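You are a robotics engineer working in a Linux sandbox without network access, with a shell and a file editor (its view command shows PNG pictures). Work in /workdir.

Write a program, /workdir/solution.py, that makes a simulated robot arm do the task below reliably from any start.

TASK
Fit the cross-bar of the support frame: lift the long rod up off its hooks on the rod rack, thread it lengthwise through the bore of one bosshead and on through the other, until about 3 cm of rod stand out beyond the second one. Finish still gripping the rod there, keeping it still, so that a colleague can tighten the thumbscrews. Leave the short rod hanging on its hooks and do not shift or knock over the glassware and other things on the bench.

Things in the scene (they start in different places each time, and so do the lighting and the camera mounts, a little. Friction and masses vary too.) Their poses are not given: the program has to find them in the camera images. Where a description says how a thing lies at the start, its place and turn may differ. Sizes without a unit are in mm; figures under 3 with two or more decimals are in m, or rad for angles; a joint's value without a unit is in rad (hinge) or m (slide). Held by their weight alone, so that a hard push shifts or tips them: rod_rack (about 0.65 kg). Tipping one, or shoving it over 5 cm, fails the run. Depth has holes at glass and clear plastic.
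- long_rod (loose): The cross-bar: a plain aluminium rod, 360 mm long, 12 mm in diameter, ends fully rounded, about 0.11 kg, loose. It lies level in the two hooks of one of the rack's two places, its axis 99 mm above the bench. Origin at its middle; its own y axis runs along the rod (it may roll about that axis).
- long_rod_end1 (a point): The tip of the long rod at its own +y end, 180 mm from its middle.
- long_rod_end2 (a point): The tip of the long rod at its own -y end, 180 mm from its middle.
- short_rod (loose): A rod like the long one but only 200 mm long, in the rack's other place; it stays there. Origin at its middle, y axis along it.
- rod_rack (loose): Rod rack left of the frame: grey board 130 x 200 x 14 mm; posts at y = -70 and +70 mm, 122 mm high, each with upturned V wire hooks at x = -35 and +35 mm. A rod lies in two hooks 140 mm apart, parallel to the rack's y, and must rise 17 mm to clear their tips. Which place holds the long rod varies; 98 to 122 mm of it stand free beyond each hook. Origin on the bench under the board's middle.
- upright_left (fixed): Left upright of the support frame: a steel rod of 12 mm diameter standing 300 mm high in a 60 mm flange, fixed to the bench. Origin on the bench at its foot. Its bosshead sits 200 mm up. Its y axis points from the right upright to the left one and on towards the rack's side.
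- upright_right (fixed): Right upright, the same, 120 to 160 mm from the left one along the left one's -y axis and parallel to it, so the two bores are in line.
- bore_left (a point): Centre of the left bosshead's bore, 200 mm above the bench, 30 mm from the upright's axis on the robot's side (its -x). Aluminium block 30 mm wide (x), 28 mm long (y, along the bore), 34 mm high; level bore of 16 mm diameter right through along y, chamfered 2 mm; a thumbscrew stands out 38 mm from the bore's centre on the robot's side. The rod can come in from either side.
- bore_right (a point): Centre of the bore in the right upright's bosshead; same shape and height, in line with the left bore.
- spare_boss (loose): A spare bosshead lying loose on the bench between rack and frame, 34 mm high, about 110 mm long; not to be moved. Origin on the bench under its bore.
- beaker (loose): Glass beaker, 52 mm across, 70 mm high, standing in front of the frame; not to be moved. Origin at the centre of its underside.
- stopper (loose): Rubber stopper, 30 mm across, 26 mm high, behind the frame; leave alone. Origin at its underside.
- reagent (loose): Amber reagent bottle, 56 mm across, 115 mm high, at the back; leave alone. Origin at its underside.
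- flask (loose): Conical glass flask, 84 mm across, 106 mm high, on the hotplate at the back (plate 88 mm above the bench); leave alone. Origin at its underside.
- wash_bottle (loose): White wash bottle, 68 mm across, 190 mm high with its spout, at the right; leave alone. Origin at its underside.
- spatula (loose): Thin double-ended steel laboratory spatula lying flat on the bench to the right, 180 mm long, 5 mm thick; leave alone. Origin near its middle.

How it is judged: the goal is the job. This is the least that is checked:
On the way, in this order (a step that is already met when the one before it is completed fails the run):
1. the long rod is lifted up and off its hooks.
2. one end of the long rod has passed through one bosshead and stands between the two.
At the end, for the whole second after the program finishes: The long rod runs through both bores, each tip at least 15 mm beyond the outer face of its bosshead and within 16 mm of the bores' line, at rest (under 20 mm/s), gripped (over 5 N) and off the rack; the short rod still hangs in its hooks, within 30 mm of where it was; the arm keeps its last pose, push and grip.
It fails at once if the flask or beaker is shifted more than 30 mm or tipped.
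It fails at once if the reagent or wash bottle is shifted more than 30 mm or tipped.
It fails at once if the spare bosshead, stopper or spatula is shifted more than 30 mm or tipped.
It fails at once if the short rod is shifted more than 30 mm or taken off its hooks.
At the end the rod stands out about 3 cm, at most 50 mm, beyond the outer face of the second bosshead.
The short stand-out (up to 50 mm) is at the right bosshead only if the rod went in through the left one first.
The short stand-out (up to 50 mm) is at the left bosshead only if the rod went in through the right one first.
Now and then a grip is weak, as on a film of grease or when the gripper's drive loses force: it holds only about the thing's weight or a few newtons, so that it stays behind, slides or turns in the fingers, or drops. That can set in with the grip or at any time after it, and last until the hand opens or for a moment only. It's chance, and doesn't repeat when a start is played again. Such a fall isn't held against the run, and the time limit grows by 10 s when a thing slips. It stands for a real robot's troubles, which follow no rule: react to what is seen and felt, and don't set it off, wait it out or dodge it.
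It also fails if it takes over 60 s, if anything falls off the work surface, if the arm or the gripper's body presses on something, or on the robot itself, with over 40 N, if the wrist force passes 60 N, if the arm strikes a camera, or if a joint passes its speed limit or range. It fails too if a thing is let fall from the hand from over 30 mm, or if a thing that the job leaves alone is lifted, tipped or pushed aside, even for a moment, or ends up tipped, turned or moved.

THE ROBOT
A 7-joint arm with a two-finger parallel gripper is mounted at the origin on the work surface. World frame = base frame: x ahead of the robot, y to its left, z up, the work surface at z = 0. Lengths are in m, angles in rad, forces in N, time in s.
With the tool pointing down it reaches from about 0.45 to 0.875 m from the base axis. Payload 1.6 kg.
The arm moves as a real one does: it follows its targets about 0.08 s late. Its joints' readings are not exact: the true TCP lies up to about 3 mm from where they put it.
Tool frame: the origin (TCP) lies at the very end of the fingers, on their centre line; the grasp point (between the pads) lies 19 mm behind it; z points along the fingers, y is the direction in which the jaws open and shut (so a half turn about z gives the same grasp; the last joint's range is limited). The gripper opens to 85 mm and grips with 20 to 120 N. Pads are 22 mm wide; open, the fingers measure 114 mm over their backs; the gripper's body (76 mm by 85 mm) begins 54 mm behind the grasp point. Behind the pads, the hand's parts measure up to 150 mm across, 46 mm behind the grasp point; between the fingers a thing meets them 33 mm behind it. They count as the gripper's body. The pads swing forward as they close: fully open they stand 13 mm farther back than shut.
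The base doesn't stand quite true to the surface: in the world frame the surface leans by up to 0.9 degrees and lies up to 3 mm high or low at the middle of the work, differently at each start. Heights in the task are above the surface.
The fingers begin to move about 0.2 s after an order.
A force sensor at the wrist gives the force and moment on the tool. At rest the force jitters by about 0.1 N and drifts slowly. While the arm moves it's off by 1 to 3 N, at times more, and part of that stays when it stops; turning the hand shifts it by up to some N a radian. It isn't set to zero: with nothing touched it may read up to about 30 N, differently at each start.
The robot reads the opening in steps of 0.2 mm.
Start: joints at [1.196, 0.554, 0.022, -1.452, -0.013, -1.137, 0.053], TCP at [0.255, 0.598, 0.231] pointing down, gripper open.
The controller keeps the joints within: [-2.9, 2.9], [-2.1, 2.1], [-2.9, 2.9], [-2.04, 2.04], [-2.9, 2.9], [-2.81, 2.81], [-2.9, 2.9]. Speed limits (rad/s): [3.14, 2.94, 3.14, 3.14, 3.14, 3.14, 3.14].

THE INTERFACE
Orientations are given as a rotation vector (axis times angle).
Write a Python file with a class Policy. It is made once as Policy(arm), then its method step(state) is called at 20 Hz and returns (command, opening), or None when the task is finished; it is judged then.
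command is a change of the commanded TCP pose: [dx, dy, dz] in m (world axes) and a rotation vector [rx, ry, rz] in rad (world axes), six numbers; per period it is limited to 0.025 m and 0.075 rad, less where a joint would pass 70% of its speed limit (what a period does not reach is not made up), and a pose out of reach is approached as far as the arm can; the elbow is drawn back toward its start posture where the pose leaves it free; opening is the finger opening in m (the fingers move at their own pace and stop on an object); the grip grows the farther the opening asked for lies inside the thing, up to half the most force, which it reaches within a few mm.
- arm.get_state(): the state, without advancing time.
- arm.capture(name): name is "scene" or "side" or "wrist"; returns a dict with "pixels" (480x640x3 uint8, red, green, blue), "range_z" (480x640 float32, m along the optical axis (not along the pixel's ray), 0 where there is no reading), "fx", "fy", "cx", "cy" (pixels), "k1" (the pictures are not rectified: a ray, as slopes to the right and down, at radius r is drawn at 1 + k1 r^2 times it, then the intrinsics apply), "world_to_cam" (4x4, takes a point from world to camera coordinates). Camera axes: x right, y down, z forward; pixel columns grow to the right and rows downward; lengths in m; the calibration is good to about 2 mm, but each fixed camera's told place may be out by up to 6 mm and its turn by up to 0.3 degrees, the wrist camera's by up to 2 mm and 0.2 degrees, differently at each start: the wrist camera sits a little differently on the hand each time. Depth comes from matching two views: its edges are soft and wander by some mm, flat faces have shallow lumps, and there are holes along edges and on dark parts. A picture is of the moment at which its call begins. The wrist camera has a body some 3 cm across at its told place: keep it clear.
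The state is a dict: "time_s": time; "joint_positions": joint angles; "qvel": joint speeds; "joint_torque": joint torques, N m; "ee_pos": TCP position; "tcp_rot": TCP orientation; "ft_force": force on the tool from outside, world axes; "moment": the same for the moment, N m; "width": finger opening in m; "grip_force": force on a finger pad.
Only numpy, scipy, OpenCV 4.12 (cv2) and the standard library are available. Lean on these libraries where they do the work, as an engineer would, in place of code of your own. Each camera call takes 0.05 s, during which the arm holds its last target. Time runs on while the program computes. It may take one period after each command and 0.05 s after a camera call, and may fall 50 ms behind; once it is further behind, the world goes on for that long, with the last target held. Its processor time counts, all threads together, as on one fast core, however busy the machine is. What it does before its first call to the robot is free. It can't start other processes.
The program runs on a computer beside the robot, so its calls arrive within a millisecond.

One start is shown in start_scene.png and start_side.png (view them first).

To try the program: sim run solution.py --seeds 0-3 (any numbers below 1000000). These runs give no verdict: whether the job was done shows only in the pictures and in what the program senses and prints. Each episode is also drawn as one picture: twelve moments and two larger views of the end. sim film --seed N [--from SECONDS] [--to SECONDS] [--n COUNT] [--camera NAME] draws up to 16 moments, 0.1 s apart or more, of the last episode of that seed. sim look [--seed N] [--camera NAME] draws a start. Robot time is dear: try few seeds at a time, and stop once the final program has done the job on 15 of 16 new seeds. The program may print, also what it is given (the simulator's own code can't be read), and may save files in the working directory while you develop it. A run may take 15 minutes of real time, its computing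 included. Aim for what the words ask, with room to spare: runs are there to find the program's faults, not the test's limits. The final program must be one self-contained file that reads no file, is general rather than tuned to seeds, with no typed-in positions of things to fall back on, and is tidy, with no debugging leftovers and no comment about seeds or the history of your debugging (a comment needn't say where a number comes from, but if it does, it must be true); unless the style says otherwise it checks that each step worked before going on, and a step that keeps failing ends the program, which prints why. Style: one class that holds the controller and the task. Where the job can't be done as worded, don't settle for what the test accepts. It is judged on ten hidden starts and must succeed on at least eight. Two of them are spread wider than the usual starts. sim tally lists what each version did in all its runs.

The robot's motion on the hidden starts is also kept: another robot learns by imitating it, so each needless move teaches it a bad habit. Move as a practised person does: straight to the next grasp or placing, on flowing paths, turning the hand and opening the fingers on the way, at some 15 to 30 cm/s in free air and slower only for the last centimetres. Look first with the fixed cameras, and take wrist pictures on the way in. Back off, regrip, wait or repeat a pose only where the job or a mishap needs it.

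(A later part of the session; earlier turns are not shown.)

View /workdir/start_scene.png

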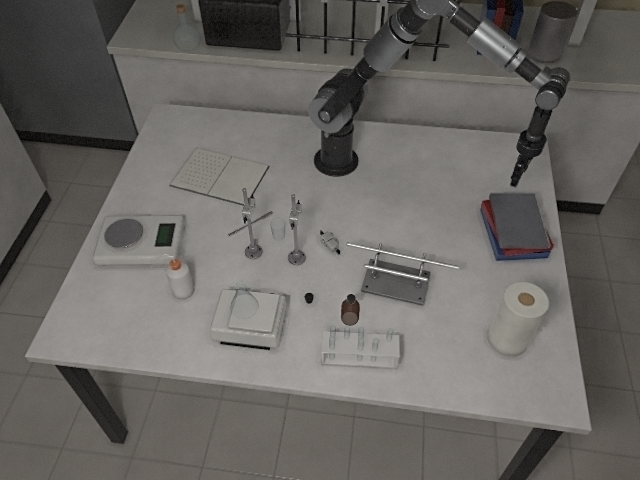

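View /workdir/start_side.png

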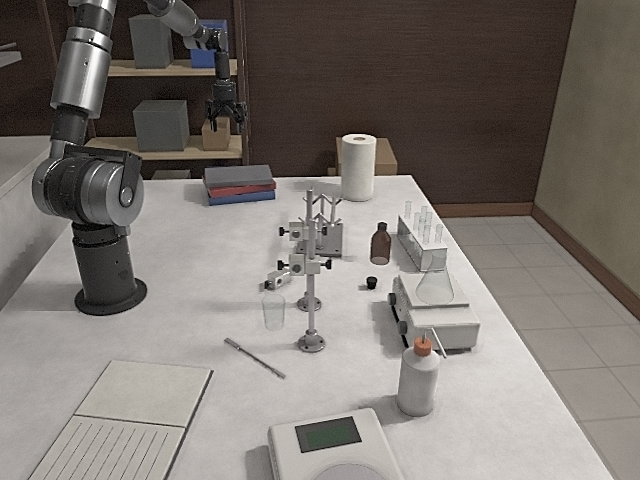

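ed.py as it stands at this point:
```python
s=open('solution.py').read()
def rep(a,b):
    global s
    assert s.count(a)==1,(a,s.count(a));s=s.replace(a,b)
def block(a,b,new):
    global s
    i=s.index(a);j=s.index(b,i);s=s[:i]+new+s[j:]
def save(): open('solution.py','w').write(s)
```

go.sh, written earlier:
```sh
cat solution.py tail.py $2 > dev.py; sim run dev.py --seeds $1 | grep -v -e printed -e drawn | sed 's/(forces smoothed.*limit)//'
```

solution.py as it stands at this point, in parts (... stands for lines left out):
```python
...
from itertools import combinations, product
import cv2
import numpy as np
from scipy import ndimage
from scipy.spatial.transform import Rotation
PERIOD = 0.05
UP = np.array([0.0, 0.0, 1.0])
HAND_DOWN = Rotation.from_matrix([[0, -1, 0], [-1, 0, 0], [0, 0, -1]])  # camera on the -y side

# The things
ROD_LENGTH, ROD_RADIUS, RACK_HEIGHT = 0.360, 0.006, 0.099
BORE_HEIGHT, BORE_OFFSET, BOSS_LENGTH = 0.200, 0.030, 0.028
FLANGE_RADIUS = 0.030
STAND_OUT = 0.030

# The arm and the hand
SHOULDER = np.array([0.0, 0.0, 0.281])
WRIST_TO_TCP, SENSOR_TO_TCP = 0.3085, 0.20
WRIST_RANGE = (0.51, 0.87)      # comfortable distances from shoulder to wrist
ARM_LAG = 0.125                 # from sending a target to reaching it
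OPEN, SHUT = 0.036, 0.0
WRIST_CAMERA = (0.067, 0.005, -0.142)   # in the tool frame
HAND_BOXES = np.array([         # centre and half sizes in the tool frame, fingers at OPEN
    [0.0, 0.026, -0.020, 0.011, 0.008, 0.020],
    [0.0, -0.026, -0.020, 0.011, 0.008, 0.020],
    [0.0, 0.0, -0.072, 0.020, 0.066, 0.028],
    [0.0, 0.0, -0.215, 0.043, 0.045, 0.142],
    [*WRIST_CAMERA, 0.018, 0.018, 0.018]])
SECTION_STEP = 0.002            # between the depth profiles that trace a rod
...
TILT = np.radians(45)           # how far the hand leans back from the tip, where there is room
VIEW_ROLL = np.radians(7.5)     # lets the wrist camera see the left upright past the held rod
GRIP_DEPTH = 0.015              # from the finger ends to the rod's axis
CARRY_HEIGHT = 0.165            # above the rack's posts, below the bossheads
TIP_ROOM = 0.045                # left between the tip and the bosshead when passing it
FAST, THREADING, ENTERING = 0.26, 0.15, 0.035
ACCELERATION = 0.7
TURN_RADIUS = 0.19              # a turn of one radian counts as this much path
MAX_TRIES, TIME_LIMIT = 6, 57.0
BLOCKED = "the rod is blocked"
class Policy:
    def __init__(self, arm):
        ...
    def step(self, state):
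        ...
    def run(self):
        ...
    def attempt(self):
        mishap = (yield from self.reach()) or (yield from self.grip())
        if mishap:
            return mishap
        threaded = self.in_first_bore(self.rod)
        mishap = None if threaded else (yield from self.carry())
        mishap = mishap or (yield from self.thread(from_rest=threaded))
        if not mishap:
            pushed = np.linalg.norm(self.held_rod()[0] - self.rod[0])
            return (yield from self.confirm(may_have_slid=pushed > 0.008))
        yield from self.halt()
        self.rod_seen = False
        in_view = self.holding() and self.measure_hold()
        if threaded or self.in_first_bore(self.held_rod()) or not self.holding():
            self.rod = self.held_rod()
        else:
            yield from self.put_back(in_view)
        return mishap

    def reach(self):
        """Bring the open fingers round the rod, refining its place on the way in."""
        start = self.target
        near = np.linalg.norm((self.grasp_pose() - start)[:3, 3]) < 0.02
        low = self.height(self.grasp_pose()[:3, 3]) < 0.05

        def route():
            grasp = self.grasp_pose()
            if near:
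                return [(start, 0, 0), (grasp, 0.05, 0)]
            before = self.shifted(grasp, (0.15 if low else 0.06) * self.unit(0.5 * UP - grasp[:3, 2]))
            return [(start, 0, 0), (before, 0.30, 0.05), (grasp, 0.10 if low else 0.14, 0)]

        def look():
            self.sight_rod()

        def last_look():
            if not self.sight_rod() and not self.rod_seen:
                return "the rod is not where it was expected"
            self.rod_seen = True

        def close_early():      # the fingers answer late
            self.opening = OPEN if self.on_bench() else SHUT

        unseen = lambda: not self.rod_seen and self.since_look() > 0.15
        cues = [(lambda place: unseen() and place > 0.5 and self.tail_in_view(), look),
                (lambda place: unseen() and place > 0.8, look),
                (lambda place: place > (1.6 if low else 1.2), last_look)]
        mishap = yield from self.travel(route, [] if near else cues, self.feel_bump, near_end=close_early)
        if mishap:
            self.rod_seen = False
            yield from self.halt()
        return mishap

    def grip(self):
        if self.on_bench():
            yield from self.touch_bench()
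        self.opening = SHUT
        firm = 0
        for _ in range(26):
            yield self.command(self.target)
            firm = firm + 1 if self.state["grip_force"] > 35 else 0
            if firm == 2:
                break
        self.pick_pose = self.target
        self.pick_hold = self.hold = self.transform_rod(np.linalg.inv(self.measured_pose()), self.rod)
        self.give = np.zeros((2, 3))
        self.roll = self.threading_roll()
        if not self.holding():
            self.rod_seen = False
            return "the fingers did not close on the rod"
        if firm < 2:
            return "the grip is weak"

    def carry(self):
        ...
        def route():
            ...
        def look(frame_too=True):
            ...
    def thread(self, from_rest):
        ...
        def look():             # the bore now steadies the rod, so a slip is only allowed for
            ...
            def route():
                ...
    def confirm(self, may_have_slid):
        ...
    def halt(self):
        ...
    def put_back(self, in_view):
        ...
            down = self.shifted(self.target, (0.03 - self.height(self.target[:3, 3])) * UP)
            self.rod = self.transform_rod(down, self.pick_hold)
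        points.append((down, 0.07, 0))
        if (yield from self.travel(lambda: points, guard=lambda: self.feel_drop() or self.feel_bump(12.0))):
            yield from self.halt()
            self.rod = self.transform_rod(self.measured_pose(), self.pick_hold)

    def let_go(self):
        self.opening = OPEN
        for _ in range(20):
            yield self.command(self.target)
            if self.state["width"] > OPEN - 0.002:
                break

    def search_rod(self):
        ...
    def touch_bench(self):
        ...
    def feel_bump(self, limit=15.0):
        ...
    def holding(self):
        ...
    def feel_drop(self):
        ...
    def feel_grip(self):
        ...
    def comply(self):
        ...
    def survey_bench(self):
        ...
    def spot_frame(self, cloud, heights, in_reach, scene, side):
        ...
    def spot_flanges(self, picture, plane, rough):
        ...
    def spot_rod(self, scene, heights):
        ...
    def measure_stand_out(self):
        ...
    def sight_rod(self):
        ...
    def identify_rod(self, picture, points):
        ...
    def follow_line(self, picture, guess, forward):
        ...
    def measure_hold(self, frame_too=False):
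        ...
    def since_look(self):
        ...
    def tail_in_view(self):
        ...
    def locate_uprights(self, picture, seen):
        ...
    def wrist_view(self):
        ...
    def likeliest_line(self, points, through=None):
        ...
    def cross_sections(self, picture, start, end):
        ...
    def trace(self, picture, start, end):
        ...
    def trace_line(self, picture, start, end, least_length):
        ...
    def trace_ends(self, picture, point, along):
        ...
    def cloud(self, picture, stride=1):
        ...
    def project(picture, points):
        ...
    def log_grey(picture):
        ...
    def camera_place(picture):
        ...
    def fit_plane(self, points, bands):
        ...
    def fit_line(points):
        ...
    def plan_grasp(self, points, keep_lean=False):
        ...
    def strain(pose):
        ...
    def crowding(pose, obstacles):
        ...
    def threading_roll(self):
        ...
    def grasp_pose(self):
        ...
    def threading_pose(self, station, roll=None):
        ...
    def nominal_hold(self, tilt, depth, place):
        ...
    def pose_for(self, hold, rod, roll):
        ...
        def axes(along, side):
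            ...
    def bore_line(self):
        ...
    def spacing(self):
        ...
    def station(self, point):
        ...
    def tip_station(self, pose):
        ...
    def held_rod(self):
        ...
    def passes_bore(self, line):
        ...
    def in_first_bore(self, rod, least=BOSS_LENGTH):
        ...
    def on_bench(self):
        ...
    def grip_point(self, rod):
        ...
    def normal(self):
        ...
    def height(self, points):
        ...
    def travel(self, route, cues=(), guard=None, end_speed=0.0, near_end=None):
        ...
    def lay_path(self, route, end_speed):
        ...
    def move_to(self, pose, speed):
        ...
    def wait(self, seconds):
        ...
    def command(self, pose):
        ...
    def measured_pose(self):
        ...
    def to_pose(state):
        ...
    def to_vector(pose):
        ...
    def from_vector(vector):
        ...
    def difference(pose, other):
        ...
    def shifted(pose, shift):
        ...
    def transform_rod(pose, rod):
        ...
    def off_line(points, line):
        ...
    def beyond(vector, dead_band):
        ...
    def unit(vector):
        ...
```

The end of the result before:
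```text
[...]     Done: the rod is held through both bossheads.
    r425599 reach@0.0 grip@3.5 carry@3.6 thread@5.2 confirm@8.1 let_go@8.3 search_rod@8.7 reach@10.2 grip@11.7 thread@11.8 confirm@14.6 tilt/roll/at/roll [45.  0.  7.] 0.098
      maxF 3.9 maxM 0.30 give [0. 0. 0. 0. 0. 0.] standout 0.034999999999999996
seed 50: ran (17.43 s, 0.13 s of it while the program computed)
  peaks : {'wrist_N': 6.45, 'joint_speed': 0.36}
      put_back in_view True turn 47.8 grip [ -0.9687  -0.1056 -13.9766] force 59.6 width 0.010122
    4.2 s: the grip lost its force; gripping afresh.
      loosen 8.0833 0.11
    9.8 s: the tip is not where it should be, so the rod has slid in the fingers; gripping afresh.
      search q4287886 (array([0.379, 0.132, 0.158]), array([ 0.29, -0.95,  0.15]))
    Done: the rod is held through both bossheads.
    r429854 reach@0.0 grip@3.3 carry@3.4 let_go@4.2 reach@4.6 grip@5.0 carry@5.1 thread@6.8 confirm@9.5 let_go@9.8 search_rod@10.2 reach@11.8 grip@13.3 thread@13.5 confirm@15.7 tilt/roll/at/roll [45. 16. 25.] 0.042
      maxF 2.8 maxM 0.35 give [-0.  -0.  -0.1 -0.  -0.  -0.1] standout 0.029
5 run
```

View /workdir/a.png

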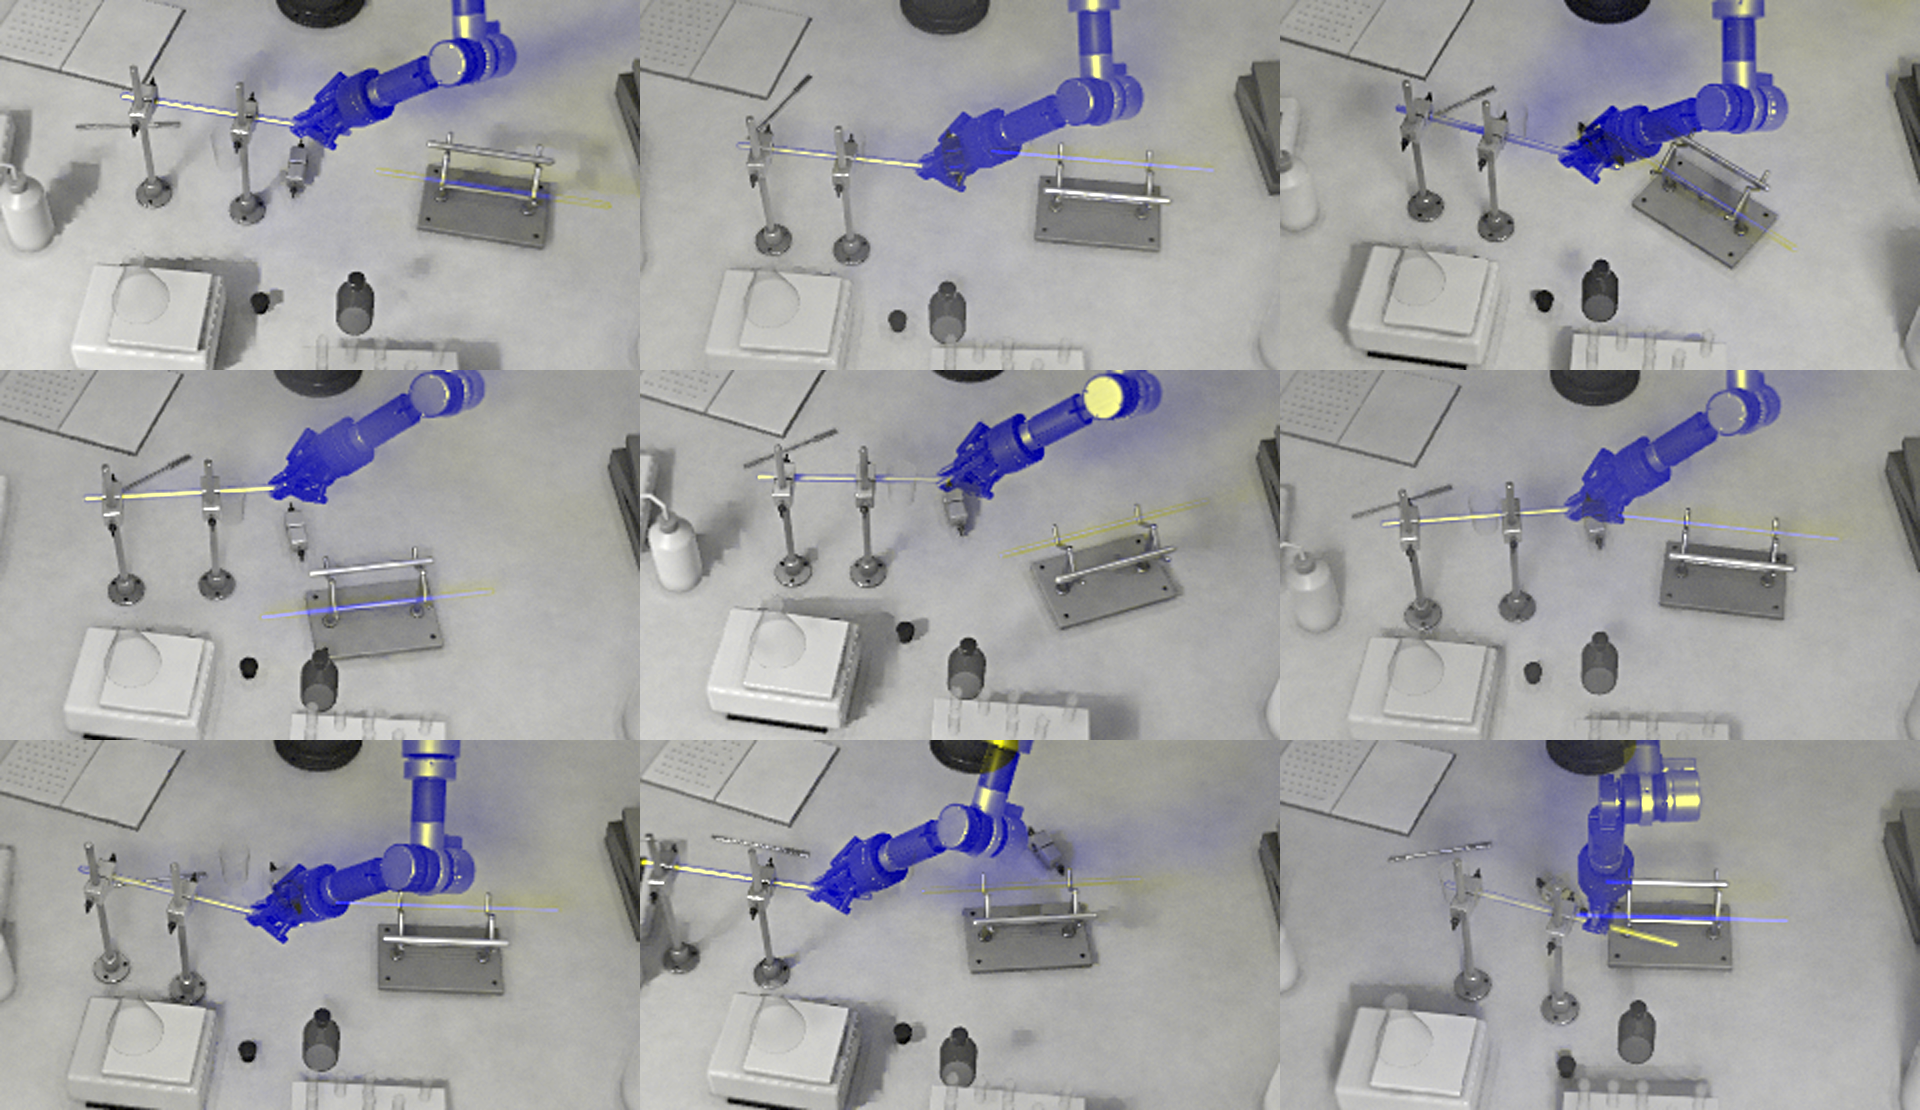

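```bash
cd /workdir; python3 - <<'E'
from ed import *
rep("""        if threaded or self.in_first_bore(self.held_rod()) or not self.holding():
            self.rod = self.held_rod()
        else:""","""        if not self.holding():
            self.rod = self.held_rod()
        elif threaded or self.in_first_bore(self.held_rod(), 0.08):
            yield from self.rest_in_bore()
        else:""")
rep("""            self.rod_seen = False
            return "the tip is not""","""            self.rod_seen = False
            if stand_out < 0.012:
                yield from self.rest_in_bore()
            return "the tip is not""")
rep("    def let_go(self):",'''    def rest_in_bore(self):
        """Lower the tail until the first bore carries the rod, so that it can be let go."""
        entry, along = self.bore_line()
        slanted = self.unit(along + BORE_SLANT * UP)
        middle = entry + 0.5 * BOSS_LENGTH * along
        tail = middle - np.linalg.norm(middle - self.held_rod()[0]) * slanted
        points = [(self.target, 0, 0), (self.pose_for(self.hold, (tail, slanted), self.roll), 0.04, 0)]
        self.force_zero = self.state["ft_force"].copy()
        if (yield from self.travel(lambda: points, guard=lambda: self.feel_bump(5.0))):
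            yield from self.halt()
        self.rod = self.held_rod()

    def let_go(self):''')
rep("FLANGE_RADIUS = 0.030","BORE_SLANT = 0.15               # the slope at which the rod wedges in one bore\nFLANGE_RADIUS = 0.030")
save()
E
sh go.sh 46-48 f4.py; cat solution.py | head -420
```

```bash
cd /workdir; sleep 5; tail -n +421 solution.py | head -330; awk 'length>110' solution.py | wc -l; python3 -m pyflakes solution.py
```

```text
seed 46: ran (15.13 s, 0.13 s of it while the program computed)
  peaks : {'wrist_N': 3.15, 'joint_speed': 0.35}
      loosen 7.0333 0.17
    9.1 s: the tip is not where it should be, so the rod has slid in the fingers; gripping afresh.
      search q4353083 (array([0.45 , 0.073, 0.192]), array([ 0.11, -0.99,  0.03]))
    Done: the rod is held through both bossheads.
    r436032 reach@0.0 grip@3.4 carry@3.5 thread@5.1 confirm@8.0 let_go@9.1 search_rod@9.5 reach@11.1 grip@12.6 thread@12.7 confirm@13.4 tilt/roll/at/roll [45.  8. 10.] 0.098
      maxF 3.6 maxM 0.41 give [-0. -0. -0. -0. -0. -0.] standout 0.027
seed 47: ran (16.85 s, 0.05 s of it while the program computed)
  peaks : {'wrist_N': 2.78, 'joint_speed': 0.35}
      loosen 5.95 0.045
    9.1 s: the tip is not where it should be, so the rod has slid in the fingers; gripping afresh.
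      search q4359452 (array([0.577, 0.147, 0.146]), array([-0.15, -0.97,  0.17]))
    Done: the rod is held through both bossheads.
    r437089 reach@0.0 grip@3.2 carry@3.4 thread@5.0 confirm@8.0 let_go@9.1 search_rod@9.4 reach@11.0 grip@12.4 thread@12.6 confirm@15.2 tilt/roll/at/roll [45.  0.  7.] 0.10600000000000001
      maxF 3.4 maxM 0.42 give [0. 0. 0. 0. 0. 0.] standout 0.034999999999999996
seed 48: ran (15.87 s, 0.07 s of it while the program computed)
  peaks : {'wrist_N': 2.87, 'joint_speed': 0.37}
      loosen 5.8167 0.11
    8.4 s: the tip is not where it should be, so the rod has slid in the fingers; gripping afresh.
      search q4353507 (array([0.433, 0.253, 0.154]), array([ 0.15, -0.97,  0.17]))
    Done: the rod is held through both bossheads.
    r436275 reach@0.0 grip@3.1 carry@3.2 thread@4.5 confirm@7.3 let_go@8.4 search_rod@8.8 reach@10.4 grip@11.9 thread@12.0 confirm@14.2 tilt/roll/at/roll [45.  0.  7.] 0.11400000000000002
      maxF 2.5 maxM 0.30 give [0. 0. 0. 0. 0. 0.] standout 0.027
3 run
"""Take the long rod off its rack and thread it through both bossheads.

The hand grips the rod near its tail, leaning back from the tip. Held so, the wrist camera
sees the rod and the uprights in one picture, and one grip lasts for the whole threading.

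A hand pose is a 4x4 matrix, or on a route six numbers: the TCP and three Euler angles.
A rod is a pair (tail, unit vector towards the tip). A station is a distance along the
bores' line, counted from the outer face of the left bosshead in the threading direction.
The task's steps are generators that yield one command per period and return None if all
went well, or else a few words on the mishap.
"""
from itertools import combinations, product

import cv2
import numpy as np
from scipy import ndimage
from scipy.spatial.transform import Rotation

PERIOD = 0.05
UP = np.array([0.0, 0.0, 1.0])
HAND_DOWN = Rotation.from_matrix([[0, -1, 0], [-1, 0, 0], [0, 0, -1]])  # camera on the -y side

# The things
ROD_LENGTH, ROD_RADIUS, RACK_HEIGHT = 0.360, 0.006, 0.099
BORE_HEIGHT, BORE_OFFSET, BOSS_LENGTH = 0.200, 0.030, 0.028
BORE_SLANT = 0.15               # the slope at which the rod wedges in one bore
FLANGE_RADIUS = 0.030
STAND_OUT = 0.030

# The arm and the hand
SHOULDER = np.array([0.0, 0.0, 0.281])
WRIST_TO_TCP, SENSOR_TO_TCP = 0.3085, 0.20
WRIST_RANGE = (0.51, 0.87)      # comfortable distances from shoulder to wrist
ARM_LAG = 0.125                 # from sending a target to reaching it
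OPEN, SHUT = 0.036, 0.0
WRIST_CAMERA = (0.067, 0.005, -0.142)   # in the tool frame
HAND_BOXES = np.array([         # centre and half sizes in the tool frame, fingers at OPEN
    [0.0, 0.026, -0.020, 0.011, 0.008, 0.020],
    [0.0, -0.026, -0.020, 0.011, 0.008, 0.020],
    [0.0, 0.0, -0.072, 0.020, 0.066, 0.028],
    [0.0, 0.0, -0.215, 0.043, 0.045, 0.142],
    [*WRIST_CAMERA, 0.018, 0.018, 0.018]])

SECTION_STEP = 0.002            # between the depth profiles that trace a rod

# The grasp and the motion
TILT = np.radians(45)           # how far the hand leans back from the tip, where there is room
VIEW_ROLL = np.radians(7.5)     # lets the wrist camera see the left upright past the held rod
GRIP_DEPTH = 0.015              # from the finger ends to the rod's axis
CARRY_HEIGHT = 0.165            # above the rack's posts, below the bossheads
TIP_ROOM = 0.045                # left between the tip and the bosshead when passing it
FAST, THREADING, ENTERING = 0.26, 0.15, 0.035
ACCELERATION = 0.7
TURN_RADIUS = 0.19              # a turn of one radian counts as this much path
MAX_TRIES, TIME_LIMIT = 6, 57.0
BLOCKED = "the rod is blocked"


class Policy:
    def __init__(self, arm):
        self.arm = arm
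        self.rng = np.random.default_rng(0)
        self.rays = {}
        self.state = arm.get_state()
        self.target = self.measured_pose()      # the pose the arm has been told to take
        self.sent = [(self.state["time_s"], self.to_vector(self.target))]
        self.speed = 0.0
        self.throttle = 1.0
        self.opening = OPEN
        self.force_zero = self.state["ft_force"].copy()
        self.moment_zero = self.state["moment"].copy()
        self.give = np.zeros((2, 3))            # shifts of the two bores, learnt by touch
        self.finger_centre = 0.0                # where the wrist camera sees the jaws' middle
        self.last_look = 0.0
        self.task = self.run()

    def step(self, state):
        self.state = state
        if state["time_s"] > TIME_LIMIT:
            print("Stopped: out of time.")
            return None
        return next(self.task, None)

    # ------------------------------------------------------------------ the task

    def run(self):
        for _ in range(3):
            mishap = self.survey_bench()
            if not mishap:
                break
        else:
            print(f"Stopped: {mishap}.")
            return
        for tries in range(1, MAX_TRIES + 1):
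            mishap = yield from self.attempt()
            if not mishap:
                print("Done: the rod is held through both bossheads.")
                return
            if tries == MAX_TRIES:
                print(f"Stopped after {tries} tries: {mishap}.")
                return
            print(f"{self.state['time_s']:.1f} s: {mishap}; gripping afresh.")
            yield from self.let_go()
            if not (self.rod_seen and self.sight_rod()) and not (yield from self.search_rod()):
                print("Stopped: the long rod was not found where the hand can get at it.")
                return

    def attempt(self):
        mishap = (yield from self.reach()) or (yield from self.grip())
        if mishap:
            return mishap
        threaded = self.in_first_bore(self.rod)
        mishap = None if threaded else (yield from self.carry())
        mishap = mishap or (yield from self.thread(from_rest=threaded))
        if not mishap:
            pushed = np.linalg.norm(self.held_rod()[0] - self.rod[0])
            return (yield from self.confirm(may_have_slid=pushed > 0.008))
        yield from self.halt()
        self.rod_seen = False
        in_view = self.holding() and self.measure_hold()
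        if not self.holding():
            self.rod = self.held_rod()
        elif threaded or self.in_first_bore(self.held_rod(), 0.08):
            yield from self.rest_in_bore()
        else:
            yield from self.put_back(in_view)
        return mishap

    def reach(self):
        """Bring the open fingers round the rod, refining its place on the way in."""
        start = self.target
        near = np.linalg.norm((self.grasp_pose() - start)[:3, 3]) < 0.02
        low = self.height(self.grasp_pose()[:3, 3]) < 0.05

        def route():
            grasp = self.grasp_pose()
            if near:
                return [(start, 0, 0), (grasp, 0.05, 0)]
            before = self.shifted(grasp, (0.15 if low else 0.06) * self.unit(0.5 * UP - grasp[:3, 2]))
            return [(start, 0, 0), (before, 0.30, 0.05), (grasp, 0.10 if low else 0.14, 0)]

        def look():
            self.sight_rod()

        def last_look():
            if not self.sight_rod() and not self.rod_seen:
                return "the rod is not where it was expected"
            self.rod_seen = True

        def close_early():      # the fingers answer late
            self.opening = OPEN if self.on_bench() else SHUT

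        unseen = lambda: not self.rod_seen and self.since_look() > 0.15
        cues = [(lambda place: unseen() and place > 0.5 and self.tail_in_view(), look),
                (lambda place: unseen() and place > 0.8, look),
                (lambda place: place > (1.6 if low else 1.2), last_look)]
        mishap = yield from self.travel(route, [] if near else cues, self.feel_bump, near_end=close_early)
        if mishap:
            self.rod_seen = False
            yield from self.halt()
        return mishap

    def grip(self):
        if self.on_bench():
            yield from self.touch_bench()
        self.opening = SHUT
        firm = 0
        for _ in range(26):
            yield self.command(self.target)
            firm = firm + 1 if self.state["grip_force"] > 35 else 0
            if firm == 2:
                break
        self.pick_pose = self.target
        self.pick_hold = self.hold = self.transform_rod(np.linalg.inv(self.measured_pose()), self.rod)
        self.give = np.zeros((2, 3))
        self.roll = self.threading_roll()
        if not self.holding():
            self.rod_seen = False
            return "the fingers did not close on the rod"
        if firm < 2:
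            return "the grip is weak"

    def carry(self):
        """Lift the rod clear and swing it into line just before the first bore."""
        start, (tail, along) = self.target, self.rod
        level = self.unit(along * [1, 1, 0])
        grip = self.grip_point(self.rod)
        grip = grip + max(CARRY_HEIGHT - self.height(grip), 0.03) * UP
        lifted = self.pose_for(self.hold, (grip - self.grip_at * level, level), self.pick_roll)
        distance = -self.station(tail + ROD_LENGTH * along)
        lead_in = np.clip(0.35 * distance, TIP_ROOM, 0.09)
        lift = [(start, 0, 0), (lifted, 0.2, 0.04 if abs(along[2]) < 0.05 else 0.015)]
        if distance < TIP_ROOM - 0.005:     # the tip must also draw back to get past the bosshead
            lift[1:] = [(self.shifted(lifted, -0.02 * UP), 0.2, 0.025),
                        (self.shifted(lifted, (distance - TIP_ROOM) * level), 0.2, 0.03)]
        peek = TILT - self.pick_tilt > 0.2 and not self.upright_seen[0]

        def route():
            lined_up = self.threading_pose(-lead_in)
            points = list(lift)
            if peek:                        # a steep hand must raise the tip to see the uprights
                raised = lined_up.copy()
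                raised[:3, :3] = raised[:3, :3] @ Rotation.from_euler("y", TILT - self.pick_tilt).as_matrix()
                points.append((raised, FAST, 0.01))
            return points + [(lined_up, FAST, 0.04), (self.threading_pose(-0.013), 0.12, 0)]

        def look(frame_too=True):
            if not self.measure_hold(frame_too):
                return "the rod is not to be seen in the hand"
            turned = np.degrees(np.linalg.norm(self.hold[1] - self.pick_hold[1]))
            return f"the rod turned {turned:.0f} degrees in the fingers" if turned > 3 else None

        last = len(route()) - 1
        worthwhile = lambda: self.since_look() > 0.5 or not self.upright_seen[0]
        cues = [(lambda place: place > 0.4, lambda: look(frame_too=False)),
                (lambda place: place > len(lift) - 0.6, look),
                (lambda place: len(lift) < place < last - 0.5 and worthwhile(), look),
                (lambda place: place > last - 0.04, look)]
        mishap = yield from self.travel(route, cues, lambda: self.feel_grip() or self.feel_bump(), ENTERING)
        if not mishap and not self.upright_seen[0]:     # hidden from here, so look from one side
            self.roll += -0.35 if self.roll > 0.4 else 0.35
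            yield from self.move_to(self.threading_pose(-0.02), 0.1)
            mishap = look() or (None if self.upright_seen[0] else "the left upright does not show")
        return mishap

    def thread(self, from_rest):
        """Push the rod through both bores, yielding sideways to whatever it touches."""
        def look():             # the bore now steadies the rod, so a slip is only allowed for
            if not (self.measure_hold(frame_too=True) and self.in_first_bore(self.held_rod(), 0.0)):
                return "the rod is not in the first bore"

        self.force_zero, self.moment_zero = self.state["ft_force"].copy(), self.state["moment"].copy()
        for pushes in range(1, 4):
            begin, span = self.tip_station(self.target), self.spacing()
            if from_rest and span - 0.015 < begin < span + 0.012:
                begin = span - 0.015
            marks = [(0.010, ENTERING), (span - 0.010, THREADING), (span + 0.010, ENTERING)]
            marks = [(begin, 0.06)] + [mark for mark in marks if mark[0] > begin + 0.002]
            lead = [(self.target, 0, 0)] if from_rest else []

            def route():
                end = (self.spacing() + BOSS_LENGTH + STAND_OUT, THREADING)
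                return lead + [(self.threading_pose(station), speed, 0) for station, speed in marks + [end]]

            places = np.interp((0.035, span - 0.02), [mark[0] for mark in marks], range(len(marks)))
            cues = [(lambda place, due=due: place > len(lead) + due, look) for due in places if due > 0]
            mishap = yield from self.travel(route, cues, self.comply)
            if mishap != BLOCKED:
                return mishap
            yield from self.move_to(self.threading_pose(self.tip_station(self.measured_pose()) - 0.015), 0.08)
            yield from self.wait(0.2)
            if pushes == 3 or not self.measure_hold(frame_too=True) or not self.passes_bore(self.held_rod()):
                return mishap
            print(f"{self.state['time_s']:.1f} s: {mishap}; pushing again.")
            self.force_zero, from_rest = self.state["ft_force"].copy(), True

    def confirm(self, may_have_slid):
        """Check the stand-out with the scene camera, which sees the tip, and then the grip."""
        yield from self.wait(0.15)
        stand_out = self.measure_stand_out()
        yield self.command(self.target)
        self.rod = self.held_rod()
        if may_have_slid and not 0.020 < stand_out < 0.046:
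            self.rod_seen = False
            if stand_out < 0.012:
                yield from self.rest_in_bore()
            return "the tip is not where it should be, so the rod has slid in the fingers"
        return self.feel_grip()

    # ------------------------------------------------------------------ after a mishap

    def halt(self):
        """Stop where the hand is, not where it was heading."""
        pose = self.measured_pose()
        for _ in range(4):
            yield self.command(pose)

    def put_back(self, in_view):
        """Lay a rod that is still in the fingers down where it was picked up.

        The hand leans further back to level a rod that has sagged, if there is room. A rod
        that hangs too steeply to be carried is lowered on the spot.
        """
        down = self.pose_for(self.hold, self.rod, self.pick_roll)
        turned = np.linalg.norm(self.hold[1] - self.pick_hold[1])
        if turned > 0.2 or self.strain(down) + self.crowding(down, self.tall) > 1:
            down = self.shifted(self.pick_pose, self.pick_pose[:3, :3] @ (
                self.grip_point(self.pick_hold) - self.grip_point(self.hold)))
        sag = max((self.rod[1] - down[:3, :3] @ self.hold[1])[2], 0.0)
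        points = [(self.target, 0, 0)]
        if np.linalg.norm((self.target - self.pick_pose)[:2, 3]) < 0.008:
            self.rod_seen = True
        elif in_view and sag < 0.45:
            tail, along = self.rod
            droop = sag * (ROD_LENGTH - self.grip_at) * UP
            above = self.shifted(down, (CARRY_HEIGHT - self.height(self.grip_point(self.rod))) * UP + droop)
            clear = self.target
            excess = self.tip_station(clear) + TIP_ROOM
            if excess > 0.002:
                clear = self.shifted(clear, -excess * self.bore_line()[1])
                points.append((clear, 0.1, 0.01))
            raised = self.shifted(clear, max(above[2, 3] - clear[2, 3], 0.005) * UP)
            raised[:3, :3] = raised[:3, :3] @ Rotation.from_euler("y", max(turned - sag, 0.0)).as_matrix()
            points.append((raised, 0.15, 0.02))
            excess = self.station(tail + ROD_LENGTH * along) + TIP_ROOM
            if excess > 0.005:
                points.append((self.shifted(above, -excess * along), 0.2, 0.02))
            points.append((above, 0.2, 0.015))
        else:
            down = self.shifted(self.target, (0.03 - self.height(self.target[:3, 3])) * UP)
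            self.rod = self.transform_rod(down, self.pick_hold)
        points.append((down, 0.07, 0))
        if (yield from self.travel(lambda: points, guard=lambda: self.feel_drop() or self.feel_bump(12.0))):
            yield from self.halt()
            self.rod = self.transform_rod(self.measured_pose(), self.pick_hold)

    def rest_in_bore(self):
        """Lower the tail until the first bore carries the rod, so that it can be let go."""
        entry, along = self.bore_line()
        slanted = self.unit(along + BORE_SLANT * UP)
        middle = entry + 0.5 * BOSS_LENGTH * along
        tail = middle - np.linalg.norm(middle - self.held_rod()[0]) * slanted
        points = [(self.target, 0, 0), (self.pose_for(self.hold, (tail, slanted), self.roll), 0.04, 0)]
        self.force_zero = self.state["ft_force"].copy()
        if (yield from self.travel(lambda: points, guard=lambda: self.feel_bump(5.0))):
            yield from self.halt()
        self.rod = self.held_rod()

    def let_go(self):
        self.opening = OPEN
        for _ in range(20):
            yield self.command(self.target)
            if self.state["width"] > OPEN - 0.002:
                break

    def search_rod(self):
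        """Rise to look for the rod, first where it was last known and then round about."""
        tail, along = self.rod
        along = self.unit(along * [1, 1, 0])
        side = np.cross(UP, along)
        view_hold = self.nominal_hold(np.radians(38), 0.0, 0.0)
        rise = max(0.05, 0.16 - self.height(self.target[:3, 3]))
        points = [(self.target, 0, 0), (self.shifted(self.target, rise * UP), 0.2, 0.03)]
        lowest = max(self.height(tail), RACK_HEIGHT) + 0.13
        for ahead, aside in [(-0.07, 0), (-0.07, 0), (-0.2, 0), (0.08, 0), (-0.07, -0.15), (-0.07, 0.15)]:
            spot = tail + ahead * along + aside * side
            spot = spot + (lowest - self.height(spot)) * UP
            views = [(self.pose_for(view_hold, (spot + rise * UP, along), roll), abs(roll) + 5 * rise)
                     for rise, roll in product((0, 0.04, 0.08), np.radians([0, -15, 15, -30, 30]))]
            view, _ = min(views, key=lambda v: v[1] + self.strain(v[0]) + self.crowding(v[0], self.tall))
            points.append((view, FAST, 0))
            if (yield from self.travel(lambda: points, guard=self.feel_bump)):
                yield from self.halt()
            yield from self.wait(0.1)
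            picture, seen = self.wrist_view()
            about = np.linalg.norm(seen["thin"] - tail - 0.5 * ROD_LENGTH * along, axis=1) < 0.45
            rod = self.identify_rod(picture, seen["thin"][about])
            if rod:
                self.rod, self.rod_seen = rod, True
                self.locate_uprights(picture, seen)
                if self.plan_grasp(seen["all"]):
                    return True
            points, lowest = [(self.target, 0, 0)], max(lowest, 0.36)
        return False

    def touch_bench(self):
        """For a rod that lies on the bench: feel for the surface and stay just above it."""
        start = self.target
        yield from self.travel(lambda: [(start, 0, 0), (self.shifted(start, -0.009 * UP), 0.015, 0)],
                               guard=lambda: self.feel_bump(4.0))
        yield from self.move_to(self.shifted(self.measured_pose(), 0.002 * UP), 0.03)

    # ------------------------------------------------------------------ touch

    def feel_bump(self, limit=15.0):
        force = self.state["ft_force"] - self.force_zero
        self.force_zero = self.force_zero + 0.05 * force
        if np.linalg.norm(force) > limit:
            return "the hand or the rod ran into something"

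    def holding(self):
        return abs(self.state["width"] - 2 * ROD_RADIUS) < 0.005

    def feel_drop(self):
        return None if self.holding() else "the rod dropped out of the fingers"

    def feel_grip(self):
        return self.feel_drop() or ("the grip lost its force" if self.state["grip_force"] < 25 else None)

    def comply(self):
        """Shift the bores' line the way the rod is being pushed, and slow down if it drags."""
        pose = self.measured_pose()
        along = self.bore_line()[1]
        force = self.state["ft_force"] - self.force_zero
        moment = self.state["moment"] - self.moment_zero
        drag = -force @ along
        tip, span = self.tip_station(pose), self.spacing()
        sensor = pose[:3, 3] - SENSOR_TO_TCP * pose[:3, 2]
        levers = np.array([0.0, span]) - self.station(sensor)
        moment = moment + np.cross(self.held_rod()[0] - sensor, along) * max(drag - 1.0, 0.0)
        turn = self.beyond(np.cross(moment, along), 0.3 + 0.02 * abs(drag))
        if tip < span - 0.003:
            shift = np.tile(turn / levers[0], (2, 1))
        else:
            shift = np.outer(levers, turn) / levers[1] ** 2 + 0.5 * self.beyond(force + drag * along, 4.0)
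        shift *= 0.0002 / max(1.0, np.abs(shift).max() / 3)
        self.give = np.clip(self.give + shift, -0.01, 0.01)
        self.throttle = np.clip(1.6 - drag / 6, 0.2, 1.0)
        if drag > 14 or np.linalg.norm(force) > 25 or np.linalg.norm(turn) > 1.1:
            return BLOCKED
        return self.feel_grip() if tip < BOSS_LENGTH / 2 else self.feel_drop()

    # ------------------------------------------------------------------ the fixed cameras

    def survey_bench(self):
        """Find the bench, the frame, the long rod and whatever stands tall."""
        scene, side = self.arm.capture("scene"), self.arm.capture("side")
        self.first_scene = scene
        cloud = self.cloud(scene)
        self.plane = np.zeros(3)
```

```text
        self.plane = self.fit_plane(cloud[::4, ::4].reshape(-1, 3), (0.04, 0.02, 0.012, 0.008))
        self.scene_plane = self.plane
        heights = self.height(cloud)
        in_reach = (cloud[..., 0] > 0.25) & (np.hypot(cloud[..., 0], cloud[..., 1]) < 1.0)
        if not self.spot_frame(cloud, heights, in_reach, scene, side):
            return "the support frame was not found"
        if not self.spot_rod(scene, heights):
            return "the long rod was not found"
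        tall = cloud[::2, ::2][(in_reach & (heights > 0.15) & (heights < 0.32))[::2, ::2]]
        tall = tall[np.linalg.norm(tall[:, :2] - self.state["ee_pos"][:2], axis=1) > 0.12]
        shafts = self.uprights[:, None] + np.outer(np.arange(-0.18, 0.11, 0.02), UP)
        tall = np.vstack([tall, shafts.reshape(-1, 3)])
        self.tall = np.c_[tall, np.full(len(tall), 0.03)]       # points, and the room to leave
        self.plan_grasp(None)

    def spot_frame(self, cloud, heights, in_reach, scene, side):
        """The bossheads are two small blobs at bore height, the right distance apart."""
        labels, count = ndimage.label(in_reach & (heights > 0.17) & (heights < 0.25))
        blobs = [cloud[box][labels[box] == i + 1] for i, box in enumerate(ndimage.find_objects(labels))]
        blobs = [(np.median(b, axis=0), len(b), np.median(self.height(b)))
                 for b in blobs if len(b) > 12 and np.ptp(b[:, 1]) < 0.08]
        pairs = []
        for one, other in combinations(blobs, 2):
            gap = np.abs(one[0] - other[0])[:2]
            if 0.10 < np.linalg.norm(gap) < 0.18 and gap[0] < gap[1] and abs(one[2] - other[2]) < 0.02:
                pairs.append((min(one[1], other[1]), sorted([one[0], other[0]], key=lambda p: -p[1])))
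        if not pairs:
            return False
        bosses = np.array(max(pairs, key=lambda p: p[0])[1])
        outward = np.cross(UP, self.unit((bosses[1] - bosses[0]) * [1, 1, 0]))
        rough = (bosses + 0.012 * outward)[:, :2]
        side_plane = self.fit_plane(self.cloud(side, 4).reshape(-1, 3), (0.04, 0.02, 0.012, 0.008))
        views = [self.spot_flanges(scene, self.plane, rough)]
        views.append(self.spot_flanges(side, side_plane, views[0][0]))
        self.scene_foot = views[0][0][1]
        gaps = [feet[1] - feet[0] for feet, _, _ in views]
        if np.linalg.norm(gaps[0] - gaps[1]) < 0.008:
            gap = np.linalg.solve(views[0][1] + views[1][1], views[0][1] @ gaps[0] + views[1][1] @ gaps[1])
        else:
            gap = gaps[int(views[1][2] > views[0][2])]
        feet = np.mean([views[0][0], views[1][0]], axis=(0, 1)) + np.outer([-0.5, 0.5], gap)
        self.uprights = np.c_[feet, feet @ self.plane[:2] + self.plane[2]] + BORE_HEIGHT * self.normal()
        self.upright_seen = [False, False]
        return True

    def spot_flanges(self, picture, plane, rough):
        """Place both uprights by the outline of their dark flanges and the edges of their shafts.

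        Returns the feet, the weight matrix of this view, and the poorer of the two matches.
        """
        grey = self.log_grey(picture)
        normal = self.unit(np.r_[-plane[:2], 1.0])
        feet, scores = [], []
        for spot in rough:
            for extent, step in ((0.03, 0.0015), (0.0024, 0.0002)):
                foot = np.r_[spot, spot @ plane[:2] + plane[2]]
                towards = self.unit((self.camera_place(picture) - foot) * [1, 1, 0])
                across = np.cross(UP, towards)
                angles = np.linspace(-2.4, 2.4, 40)[:, None]
                rays = np.cos(angles) * towards + np.sin(angles) * across
                rim = foot + FLANGE_RADIUS * rays + np.clip(0.003 - 0.01 * np.cos(angles), 0, 0.006) * normal
                shaft = foot + np.outer(np.linspace(0.045, 0.15, 8), normal)
                edge = np.vstack([rim, shaft + ROD_RADIUS * across, shaft - ROD_RADIUS * across])
                outwards = np.vstack([rays, np.tile(across, (8, 1)), np.tile(-across, (8, 1))])
                pixels = self.project(picture, edge)
                outwards = self.project(picture, edge + 0.001 * outwards) - pixels
                outwards *= 0.9 / np.linalg.norm(outwards, axis=1, keepdims=True)
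                moves = self.project(picture, foot + 0.001 * np.c_[np.eye(2), plane[:2]])
                jacobian = (moves - self.project(picture, foot)) / 0.001
                steps = np.arange(-extent, extent + step / 2, step)
                shifts = np.stack(np.meshgrid(steps, steps), axis=-1).reshape(-1, 2)
                outer, inner = (cv2.remap(grey, ((shifts @ jacobian)[:, None] + pixels + sense * outwards)
                                          .astype(np.float32), None, cv2.INTER_LINEAR) for sense in (1, -1))
                match = np.tanh((outer - inner) / 0.3).mean(axis=1)
                spot = spot + shifts[match.argmax()]
            feet.append(spot)
            scores.append(match.max())
        return np.array(feet), jacobian @ jacobian.T, min(scores)

    def spot_rod(self, scene, heights):
        """The rod is a straight streak of raised or missing depth with bare bench beside it."""
        streak = (np.isnan(heights) | ((heights > 0.035) & (heights < 0.14))).astype(np.float32)
        busy = (~(np.abs(heights) < 0.035)).astype(np.float32)
        cell, half = 0.004, 130
        middle = (self.uprights[0] - ROD_LENGTH * self.bore_line()[1])[:2]
        steps = np.arange(-half, half + 1) * cell
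        grid = middle + np.stack(np.meshgrid(steps, steps, indexing="ij"), axis=-1)
        level = grid @ self.plane[:2] + self.plane[2] + RACK_HEIGHT
        pixels = self.project(scene, np.dstack([grid, level])).astype(np.float32)
        maps = cv2.remap(np.dstack([streak, busy]), pixels, None, cv2.INTER_LINEAR)
        maps[np.linalg.norm(grid, axis=-1) > 0.95] = (0, 1)
        best = (0.5, None)
        for degrees in np.arange(-45, 46, 1.5):
            turn = cv2.getRotationMatrix2D((half, half), degrees, 1.0)
            on, off = cv2.split(cv2.warpAffine(maps, turn, maps.shape[:2], borderValue=(0, 1)))
            ridge = cv2.blur(on, (1, 3)) - np.maximum(np.roll(off, 6, axis=0), np.roll(off, -6, axis=0))
            _, score, _, (col, row) = cv2.minMaxLoc(cv2.blur(ridge, (93, 1), borderType=cv2.BORDER_CONSTANT))
            if score > best[0]:
                ends = np.array([[col + 45, row, 1], [col - 45, row, 1]]) @ cv2.invertAffineTransform(turn).T
                best = (score, middle + (ends[:, ::-1] - half) * cell)
        if best[1] is None:
            return False
        tail, tip = np.c_[best[1], best[1] @ self.plane[:2] + self.plane[2] + RACK_HEIGHT]
        self.rod, self.rod_seen = (tail, self.unit(tip - tail)), False
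        return True

    def measure_stand_out(self):
        """How far the scene picture has changed along the bores' line beyond the second boss.

        The line is taken where this camera itself placed the frame, so its offset cancels.
        """
        first, now = self.first_scene, self.arm.capture("scene")
        entry, along = self.bore_line()
        side = np.cross(UP, along)
        foot = np.r_[self.scene_foot, self.scene_foot @ self.scene_plane[:2] + self.scene_plane[2]]
        face = foot + BORE_HEIGHT * self.normal() - BORE_OFFSET * side + 0.5 * BOSS_LENGTH * along
        across = self.unit(np.cross(along, face - self.camera_place(now)))
        stations, offsets = np.arange(0.005, 0.09, 0.001), np.arange(-0.024, 0.0241, 0.002)
        middle = np.abs(offsets) < 0.011
        samples = face + stations[:, None, None] * along + offsets[:, None] * across
        pixels = self.project(now, samples).astype(np.float32)
        change = cv2.GaussianBlur(self.log_grey(now) - self.log_grey(first), None, 0.7)
        change = cv2.remap(change, pixels, None, cv2.INTER_LINEAR)
        change -= np.median(change, axis=1, keepdims=True)      # the arm's shadow is broad
        change = ndimage.uniform_filter1d(np.abs(change), 7, axis=1)[:, middle].max(axis=1)
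        depth = cv2.remap(now["range_z"], pixels, None, cv2.INTER_NEAREST)[:, middle]
        raised = depth.min(axis=1) < (face - self.camera_place(now)) @ now["world_to_cam"][2, :3] + 0.17
        return stations[np.cumsum(np.where(raised & (change > 0.025), 1.0, -0.3)).argmax()]

    # ------------------------------------------------------------------ the wrist camera

    def sight_rod(self):
        """Refine the place of the lying rod, and until an end of it has shown, the grasp too."""
        picture, seen = self.wrist_view()
        self.locate_uprights(picture, seen)
        near = seen["thin"][self.off_line(seen["thin"], self.rod) < (0.015 if self.rod_seen else 0.035)]
        found = self.follow_line(picture, self.likeliest_line(near), self.rod[1])
        if found is None or found["along"] @ self.rod[1] < 0.98:
            return False
        expected = (self.rod[0] - found["point"]) @ found["along"]
        tails = [t for t in found["tails"] if abs(t - expected) < (0.008 if self.rod_seen else 0.035)]
        self.rod = (found["point"] + (tails + [expected])[0] * found["along"], found["along"])
        if not self.rod_seen:
            self.rod_seen = bool(tails)
            self.plan_grasp(seen["all"], keep_lean=True)
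        return True

    def identify_rod(self, picture, points):
        """The long rod among these points, wherever it lies: round, straight and long enough."""
        rods = []
        for _ in range(7):
            guess = self.likeliest_line(points)
            if guess is None:
                break
            points = points[self.off_line(points, guess) > 0.012]
            found = self.follow_line(picture, guess, self.bore_line()[1])
            if (found and found["tails"] and np.ptp(found["tails"]) < 0.02 and abs(found["along"][2]) < 0.8
                    and 0.24 < found["length"] < ROD_LENGTH + 0.02 and found["round"] > 0.12):
                rods.append((found["round"], found["point"] + found["tails"][0] * found["along"], found["along"]))
        return max(rods, key=lambda rod: rod[0])[1:] if rods else None

    def follow_line(self, picture, guess, forward):
        """Trace a rod along a guessed line: its axis, the length that shows and that looks round,
        and where its tail lies along the axis by each end that shows."""
        if guess is None:
            return None
        point, along = guess[0], guess[1] * np.sign(guess[1] @ forward)
        line = self.trace_line(picture, point - 0.2 * along, point + 0.2 * along, 0.07)
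        if line is None:
            return None
        point, along = line
        ends, visible = self.trace_ends(picture, point, along)
        centres = self.trace(picture, point + ends[0] * along, point + (ends[1] + 0.004) * along)
        tails = [tail for tail, shows in zip((ends[0], ends[1] - ROD_LENGTH), visible) if shows]
        if not tails and abs(ends[1] - ends[0] - ROD_LENGTH) < 0.01:
            tails = [(ends[0] + ends[1] - ROD_LENGTH) / 2]
        return {"point": point, "along": along, "length": ends[1] - ends[0], "tails": tails,
                "round": SECTION_STEP * np.sum(self.off_line(centres, line) < 0.0015)}

    def measure_hold(self, frame_too=False):
        """Measure how the rod lies in the hand. False if it does not show."""
        picture, seen = self.wrist_view()
        pose = seen["pose"]
        rod = self.transform_rod(pose, self.hold)
        grip = self.grip_point(rod)
        line = self.trace_line(picture, grip + 0.025 * rod[1], grip + 0.24 * rod[1], 0.04)
        if line is None:
            local = (seen["thin"] - pose[:3, 3]) @ pose[:3, :3]
            between = (np.abs(local[:, 1]) < 0.012) & (np.linalg.norm(local, axis=1) < 0.16)
            guess = self.likeliest_line(seen["thin"][between], through=grip)
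            if guess:
                along = guess[1] * np.sign(guess[1] @ (guess[0] - grip))
                origin = guess[0] + ((grip - guess[0]) @ along) * along
                line = self.trace_line(picture, origin + 0.025 * along, origin + 0.24 * along, 0.04)
        if line is None:
            return False
        point, along = line
        rod = (point + ((grip - point) @ along - self.grip_at) * along, along)
        self.hold = self.transform_rod(np.linalg.inv(pose), rod)
        if frame_too:
            self.locate_uprights(picture, seen)
        return True

    def since_look(self):
        return self.state["time_s"] - self.last_look

    def tail_in_view(self):
        """Whether the rod, from its tail to past the near hook, shows clear of the fingers."""
        tail, along = self.transform_rod(np.linalg.inv(self.measured_pose()), self.rod)
        x, y, z = (np.array([tail, tail + 0.15 * along]) - WRIST_CAMERA).T
        return np.all((-0.3 * z < x) & (x < 0.22 * z) & (np.abs(y) < 0.78 * z))

    def locate_uprights(self, picture, seen):
        """Update the bench's plane, and each upright at bore height if its shaft shows."""
        nearby = seen["all"][np.linalg.norm(seen["all"][:, :2] - self.uprights[0, :2], axis=1) < 0.3]
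        if np.sum(np.abs(self.height(nearby)) < 0.02) < 1500:
            return
        self.plane = self.fit_plane(nearby, (0.02, 0.008, 0.004, 0.003))
        normal = self.normal()
        self.uprights += np.outer(BORE_HEIGHT - self.height(self.uprights), normal)
        heights = self.height(seen["thin"])
        shafts = seen["thin"] + np.outer(BORE_HEIGHT - heights, normal)
        for i in range(2):
            spot = self.uprights[i]
            if not self.upright_seen[i]:
                near = (np.linalg.norm(shafts - spot, axis=1) < 0.04) & (heights > 0.036) & (heights < 0.175)
                if near.sum() < 8:
                    continue
                points, levels = shafts[near][:400], (heights[near][:400] / 0.006).astype(int)
                together = np.linalg.norm(points[:, None] - points, axis=2) < 0.006
                storeys = (together @ np.eye(30)[levels] > 0).sum(axis=1)
                spot = points[together[storeys.argmax()]].mean(axis=0)
                spot = spot + 0.003 * self.unit((spot - self.camera_place(picture)) * [1, 1, 0])
            for _ in range(2):
                centres = self.trace(picture, spot - 0.162 * normal, spot - 0.025 * normal)
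                if len(centres) < 8:
                    break
                spot = np.median(centres + np.outer(BORE_HEIGHT - self.height(centres), normal), axis=0)
            else:
                if i == 0:
                    self.uprights[1] += spot - self.uprights[0]
                self.uprights[i], self.upright_seen[i] = spot, True

    def wrist_view(self):
        """A wrist picture, the hand's pose in it, and its points: all, and those on thin things."""
        pose = self.to_pose(self.arm.get_state())
        picture = self.arm.capture("wrist")
        self.last_look = self.state["time_s"]
        depth = picture["filled"] = cv2.medianBlur(picture["range_z"], 3)
        smooth = (depth > 0) & (cv2.morphologyEx(depth, cv2.MORPH_GRADIENT, np.ones((3, 3))) < 0.03 * depth)
        thin = cv2.morphologyEx(depth, cv2.MORPH_CLOSE, np.ones((45, 45))) - depth > 0.006
        points = self.cloud(picture, 2).reshape(-1, 3)
        x, y, z = ((points - pose[:3, 3]) @ pose[:3, :3]).T
        if not self.rod_seen and self.opening == OPEN:
            pads = y[(np.abs(z + 0.02) < 0.015) & (x > 0.007) & (x < 0.02) & (np.abs(y) < 0.04)]
            if min(np.sum(pads > 0.01), np.sum(pads < -0.01)) > 20:
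                faces = np.percentile(pads[pads > 0.01], 10), np.percentile(pads[pads < -0.01], 90)
                self.finger_centre = np.clip(np.mean(faces), -0.004, 0.004)
        hand = (z < -0.04) | ((z < 0.006) & (x < 0.02))
        keep = smooth[::2, ::2].ravel() & ~hand & (self.height(points) > -0.03)
        return picture, {"pose": pose, "all": points[keep], "thin": points[keep & thin[::2, ::2].ravel()]}

    def likeliest_line(self, points, through=None):
        """The line that runs along the longest stretch of points, by random sampling."""
        if len(points) < 30:
            return None
        points = points[self.rng.permutation(len(points))[:900]]
        one, other = points[self.rng.integers(len(points), size=(2, 400))]
        along = other - one
        length = np.linalg.norm(along, axis=1)
        along /= np.maximum(length, 1e-9)[:, None]
        usable = length > 0.03
        if through is not None:
            usable &= np.linalg.norm(np.cross(through - one, along), axis=1) < 0.025
        if not usable.any():
            return None
        one, along = one[usable][:250], along[usable][:250]
        stations = along @ points.T - np.sum(one * along, axis=1)[:, None]
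        squares = np.sum(points ** 2, axis=1) - 2 * one @ points.T + np.sum(one ** 2, axis=1)[:, None]
        inside = (squares - stations ** 2 < 0.006 ** 2) & (np.abs(stations) < ROD_LENGTH)
        covered = np.zeros((len(one), 74), bool)
        covered[np.nonzero(inside)[0], (stations[inside] / 0.01 + 37).astype(int)] = True
        return self.fit_line(points[inside[covered.sum(axis=1).argmax()]])

    def cross_sections(self, picture, start, end):
        """Depth profiles across a line, at even steps along it.

        Returns the points on the line, the directions across it and away from the camera, the
        offsets across, and how far behind the line the surface lies there (NaN if unseen).
        """
        along = self.unit(end - start)
        axis = start + np.outer(np.arange(0, np.linalg.norm(end - start), SECTION_STEP), along)
        camera = self.camera_place(picture)
        away = start - camera - ((start - camera) @ along) * along
        distance, away = np.linalg.norm(away), self.unit(away)
        across = np.cross(along, away)
        offsets = np.arange(-0.014, 0.0141, 0.0005)
        samples = axis[:, None] + offsets[:, None] * across
        pixels = self.project(picture, samples).astype(np.float32)
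        depth = cv2.remap(picture["filled"], pixels, None, cv2.INTER_NEAREST)
        expected = (samples - camera) @ picture["world_to_cam"][2, :3]
        behind = np.where((depth > 0) & (expected > 0.03), (depth / expected - 1) * distance, np.nan)
        return axis, across, away, offsets, behind

    def trace(self, picture, start, end):
        """Points on the axis of a 12 mm rod near this line, wherever both its edges show."""
        axis, across, away, offsets, behind = self.cross_sections(picture, start, end)
        behind = np.nan_to_num(behind, nan=1.0)
        front = np.sort(behind[:, np.abs(offsets) < 0.004], axis=1)[:, 1:6].mean(axis=1)
        relief = behind[:, [0, -1]].min(axis=1) - front
        on_rod = behind < (front + np.clip(0.55 * relief, 0.004, 0.007))[:, None]
        width = on_rod.sum(axis=1) * 0.0005
        centre = on_rod @ offsets / np.maximum(on_rod.sum(axis=1), 1)
        stray = on_rod & (np.abs(offsets - centre[:, None]) > 0.008)
        good = ((np.abs(front + ROD_RADIUS) < 0.008) & (width > 0.006) & ~stray.any(axis=1)
                & (behind.min(axis=1) > front - 0.003) & (behind[:, [0, -1]] < 1.0).any(axis=1))
        return (axis + np.outer(centre, across) + np.outer(front + ROD_RADIUS, away))[good]

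    def trace_line(self, picture, start, end, least_length):
        """The axis of a rod near this line, or None if too little of one shows."""
        for _ in range(2):
            centres = self.trace(picture, start, end)
            if len(centres) * SECTION_STEP < least_length:
                return None
            point, along = self.fit_line(centres)
            along = along * np.sign(along @ (end - start))
            start, end = (point + ((p - point) @ along) * along for p in (start, end))
        return point, along

    def trace_ends(self, picture, point, along):
8
```

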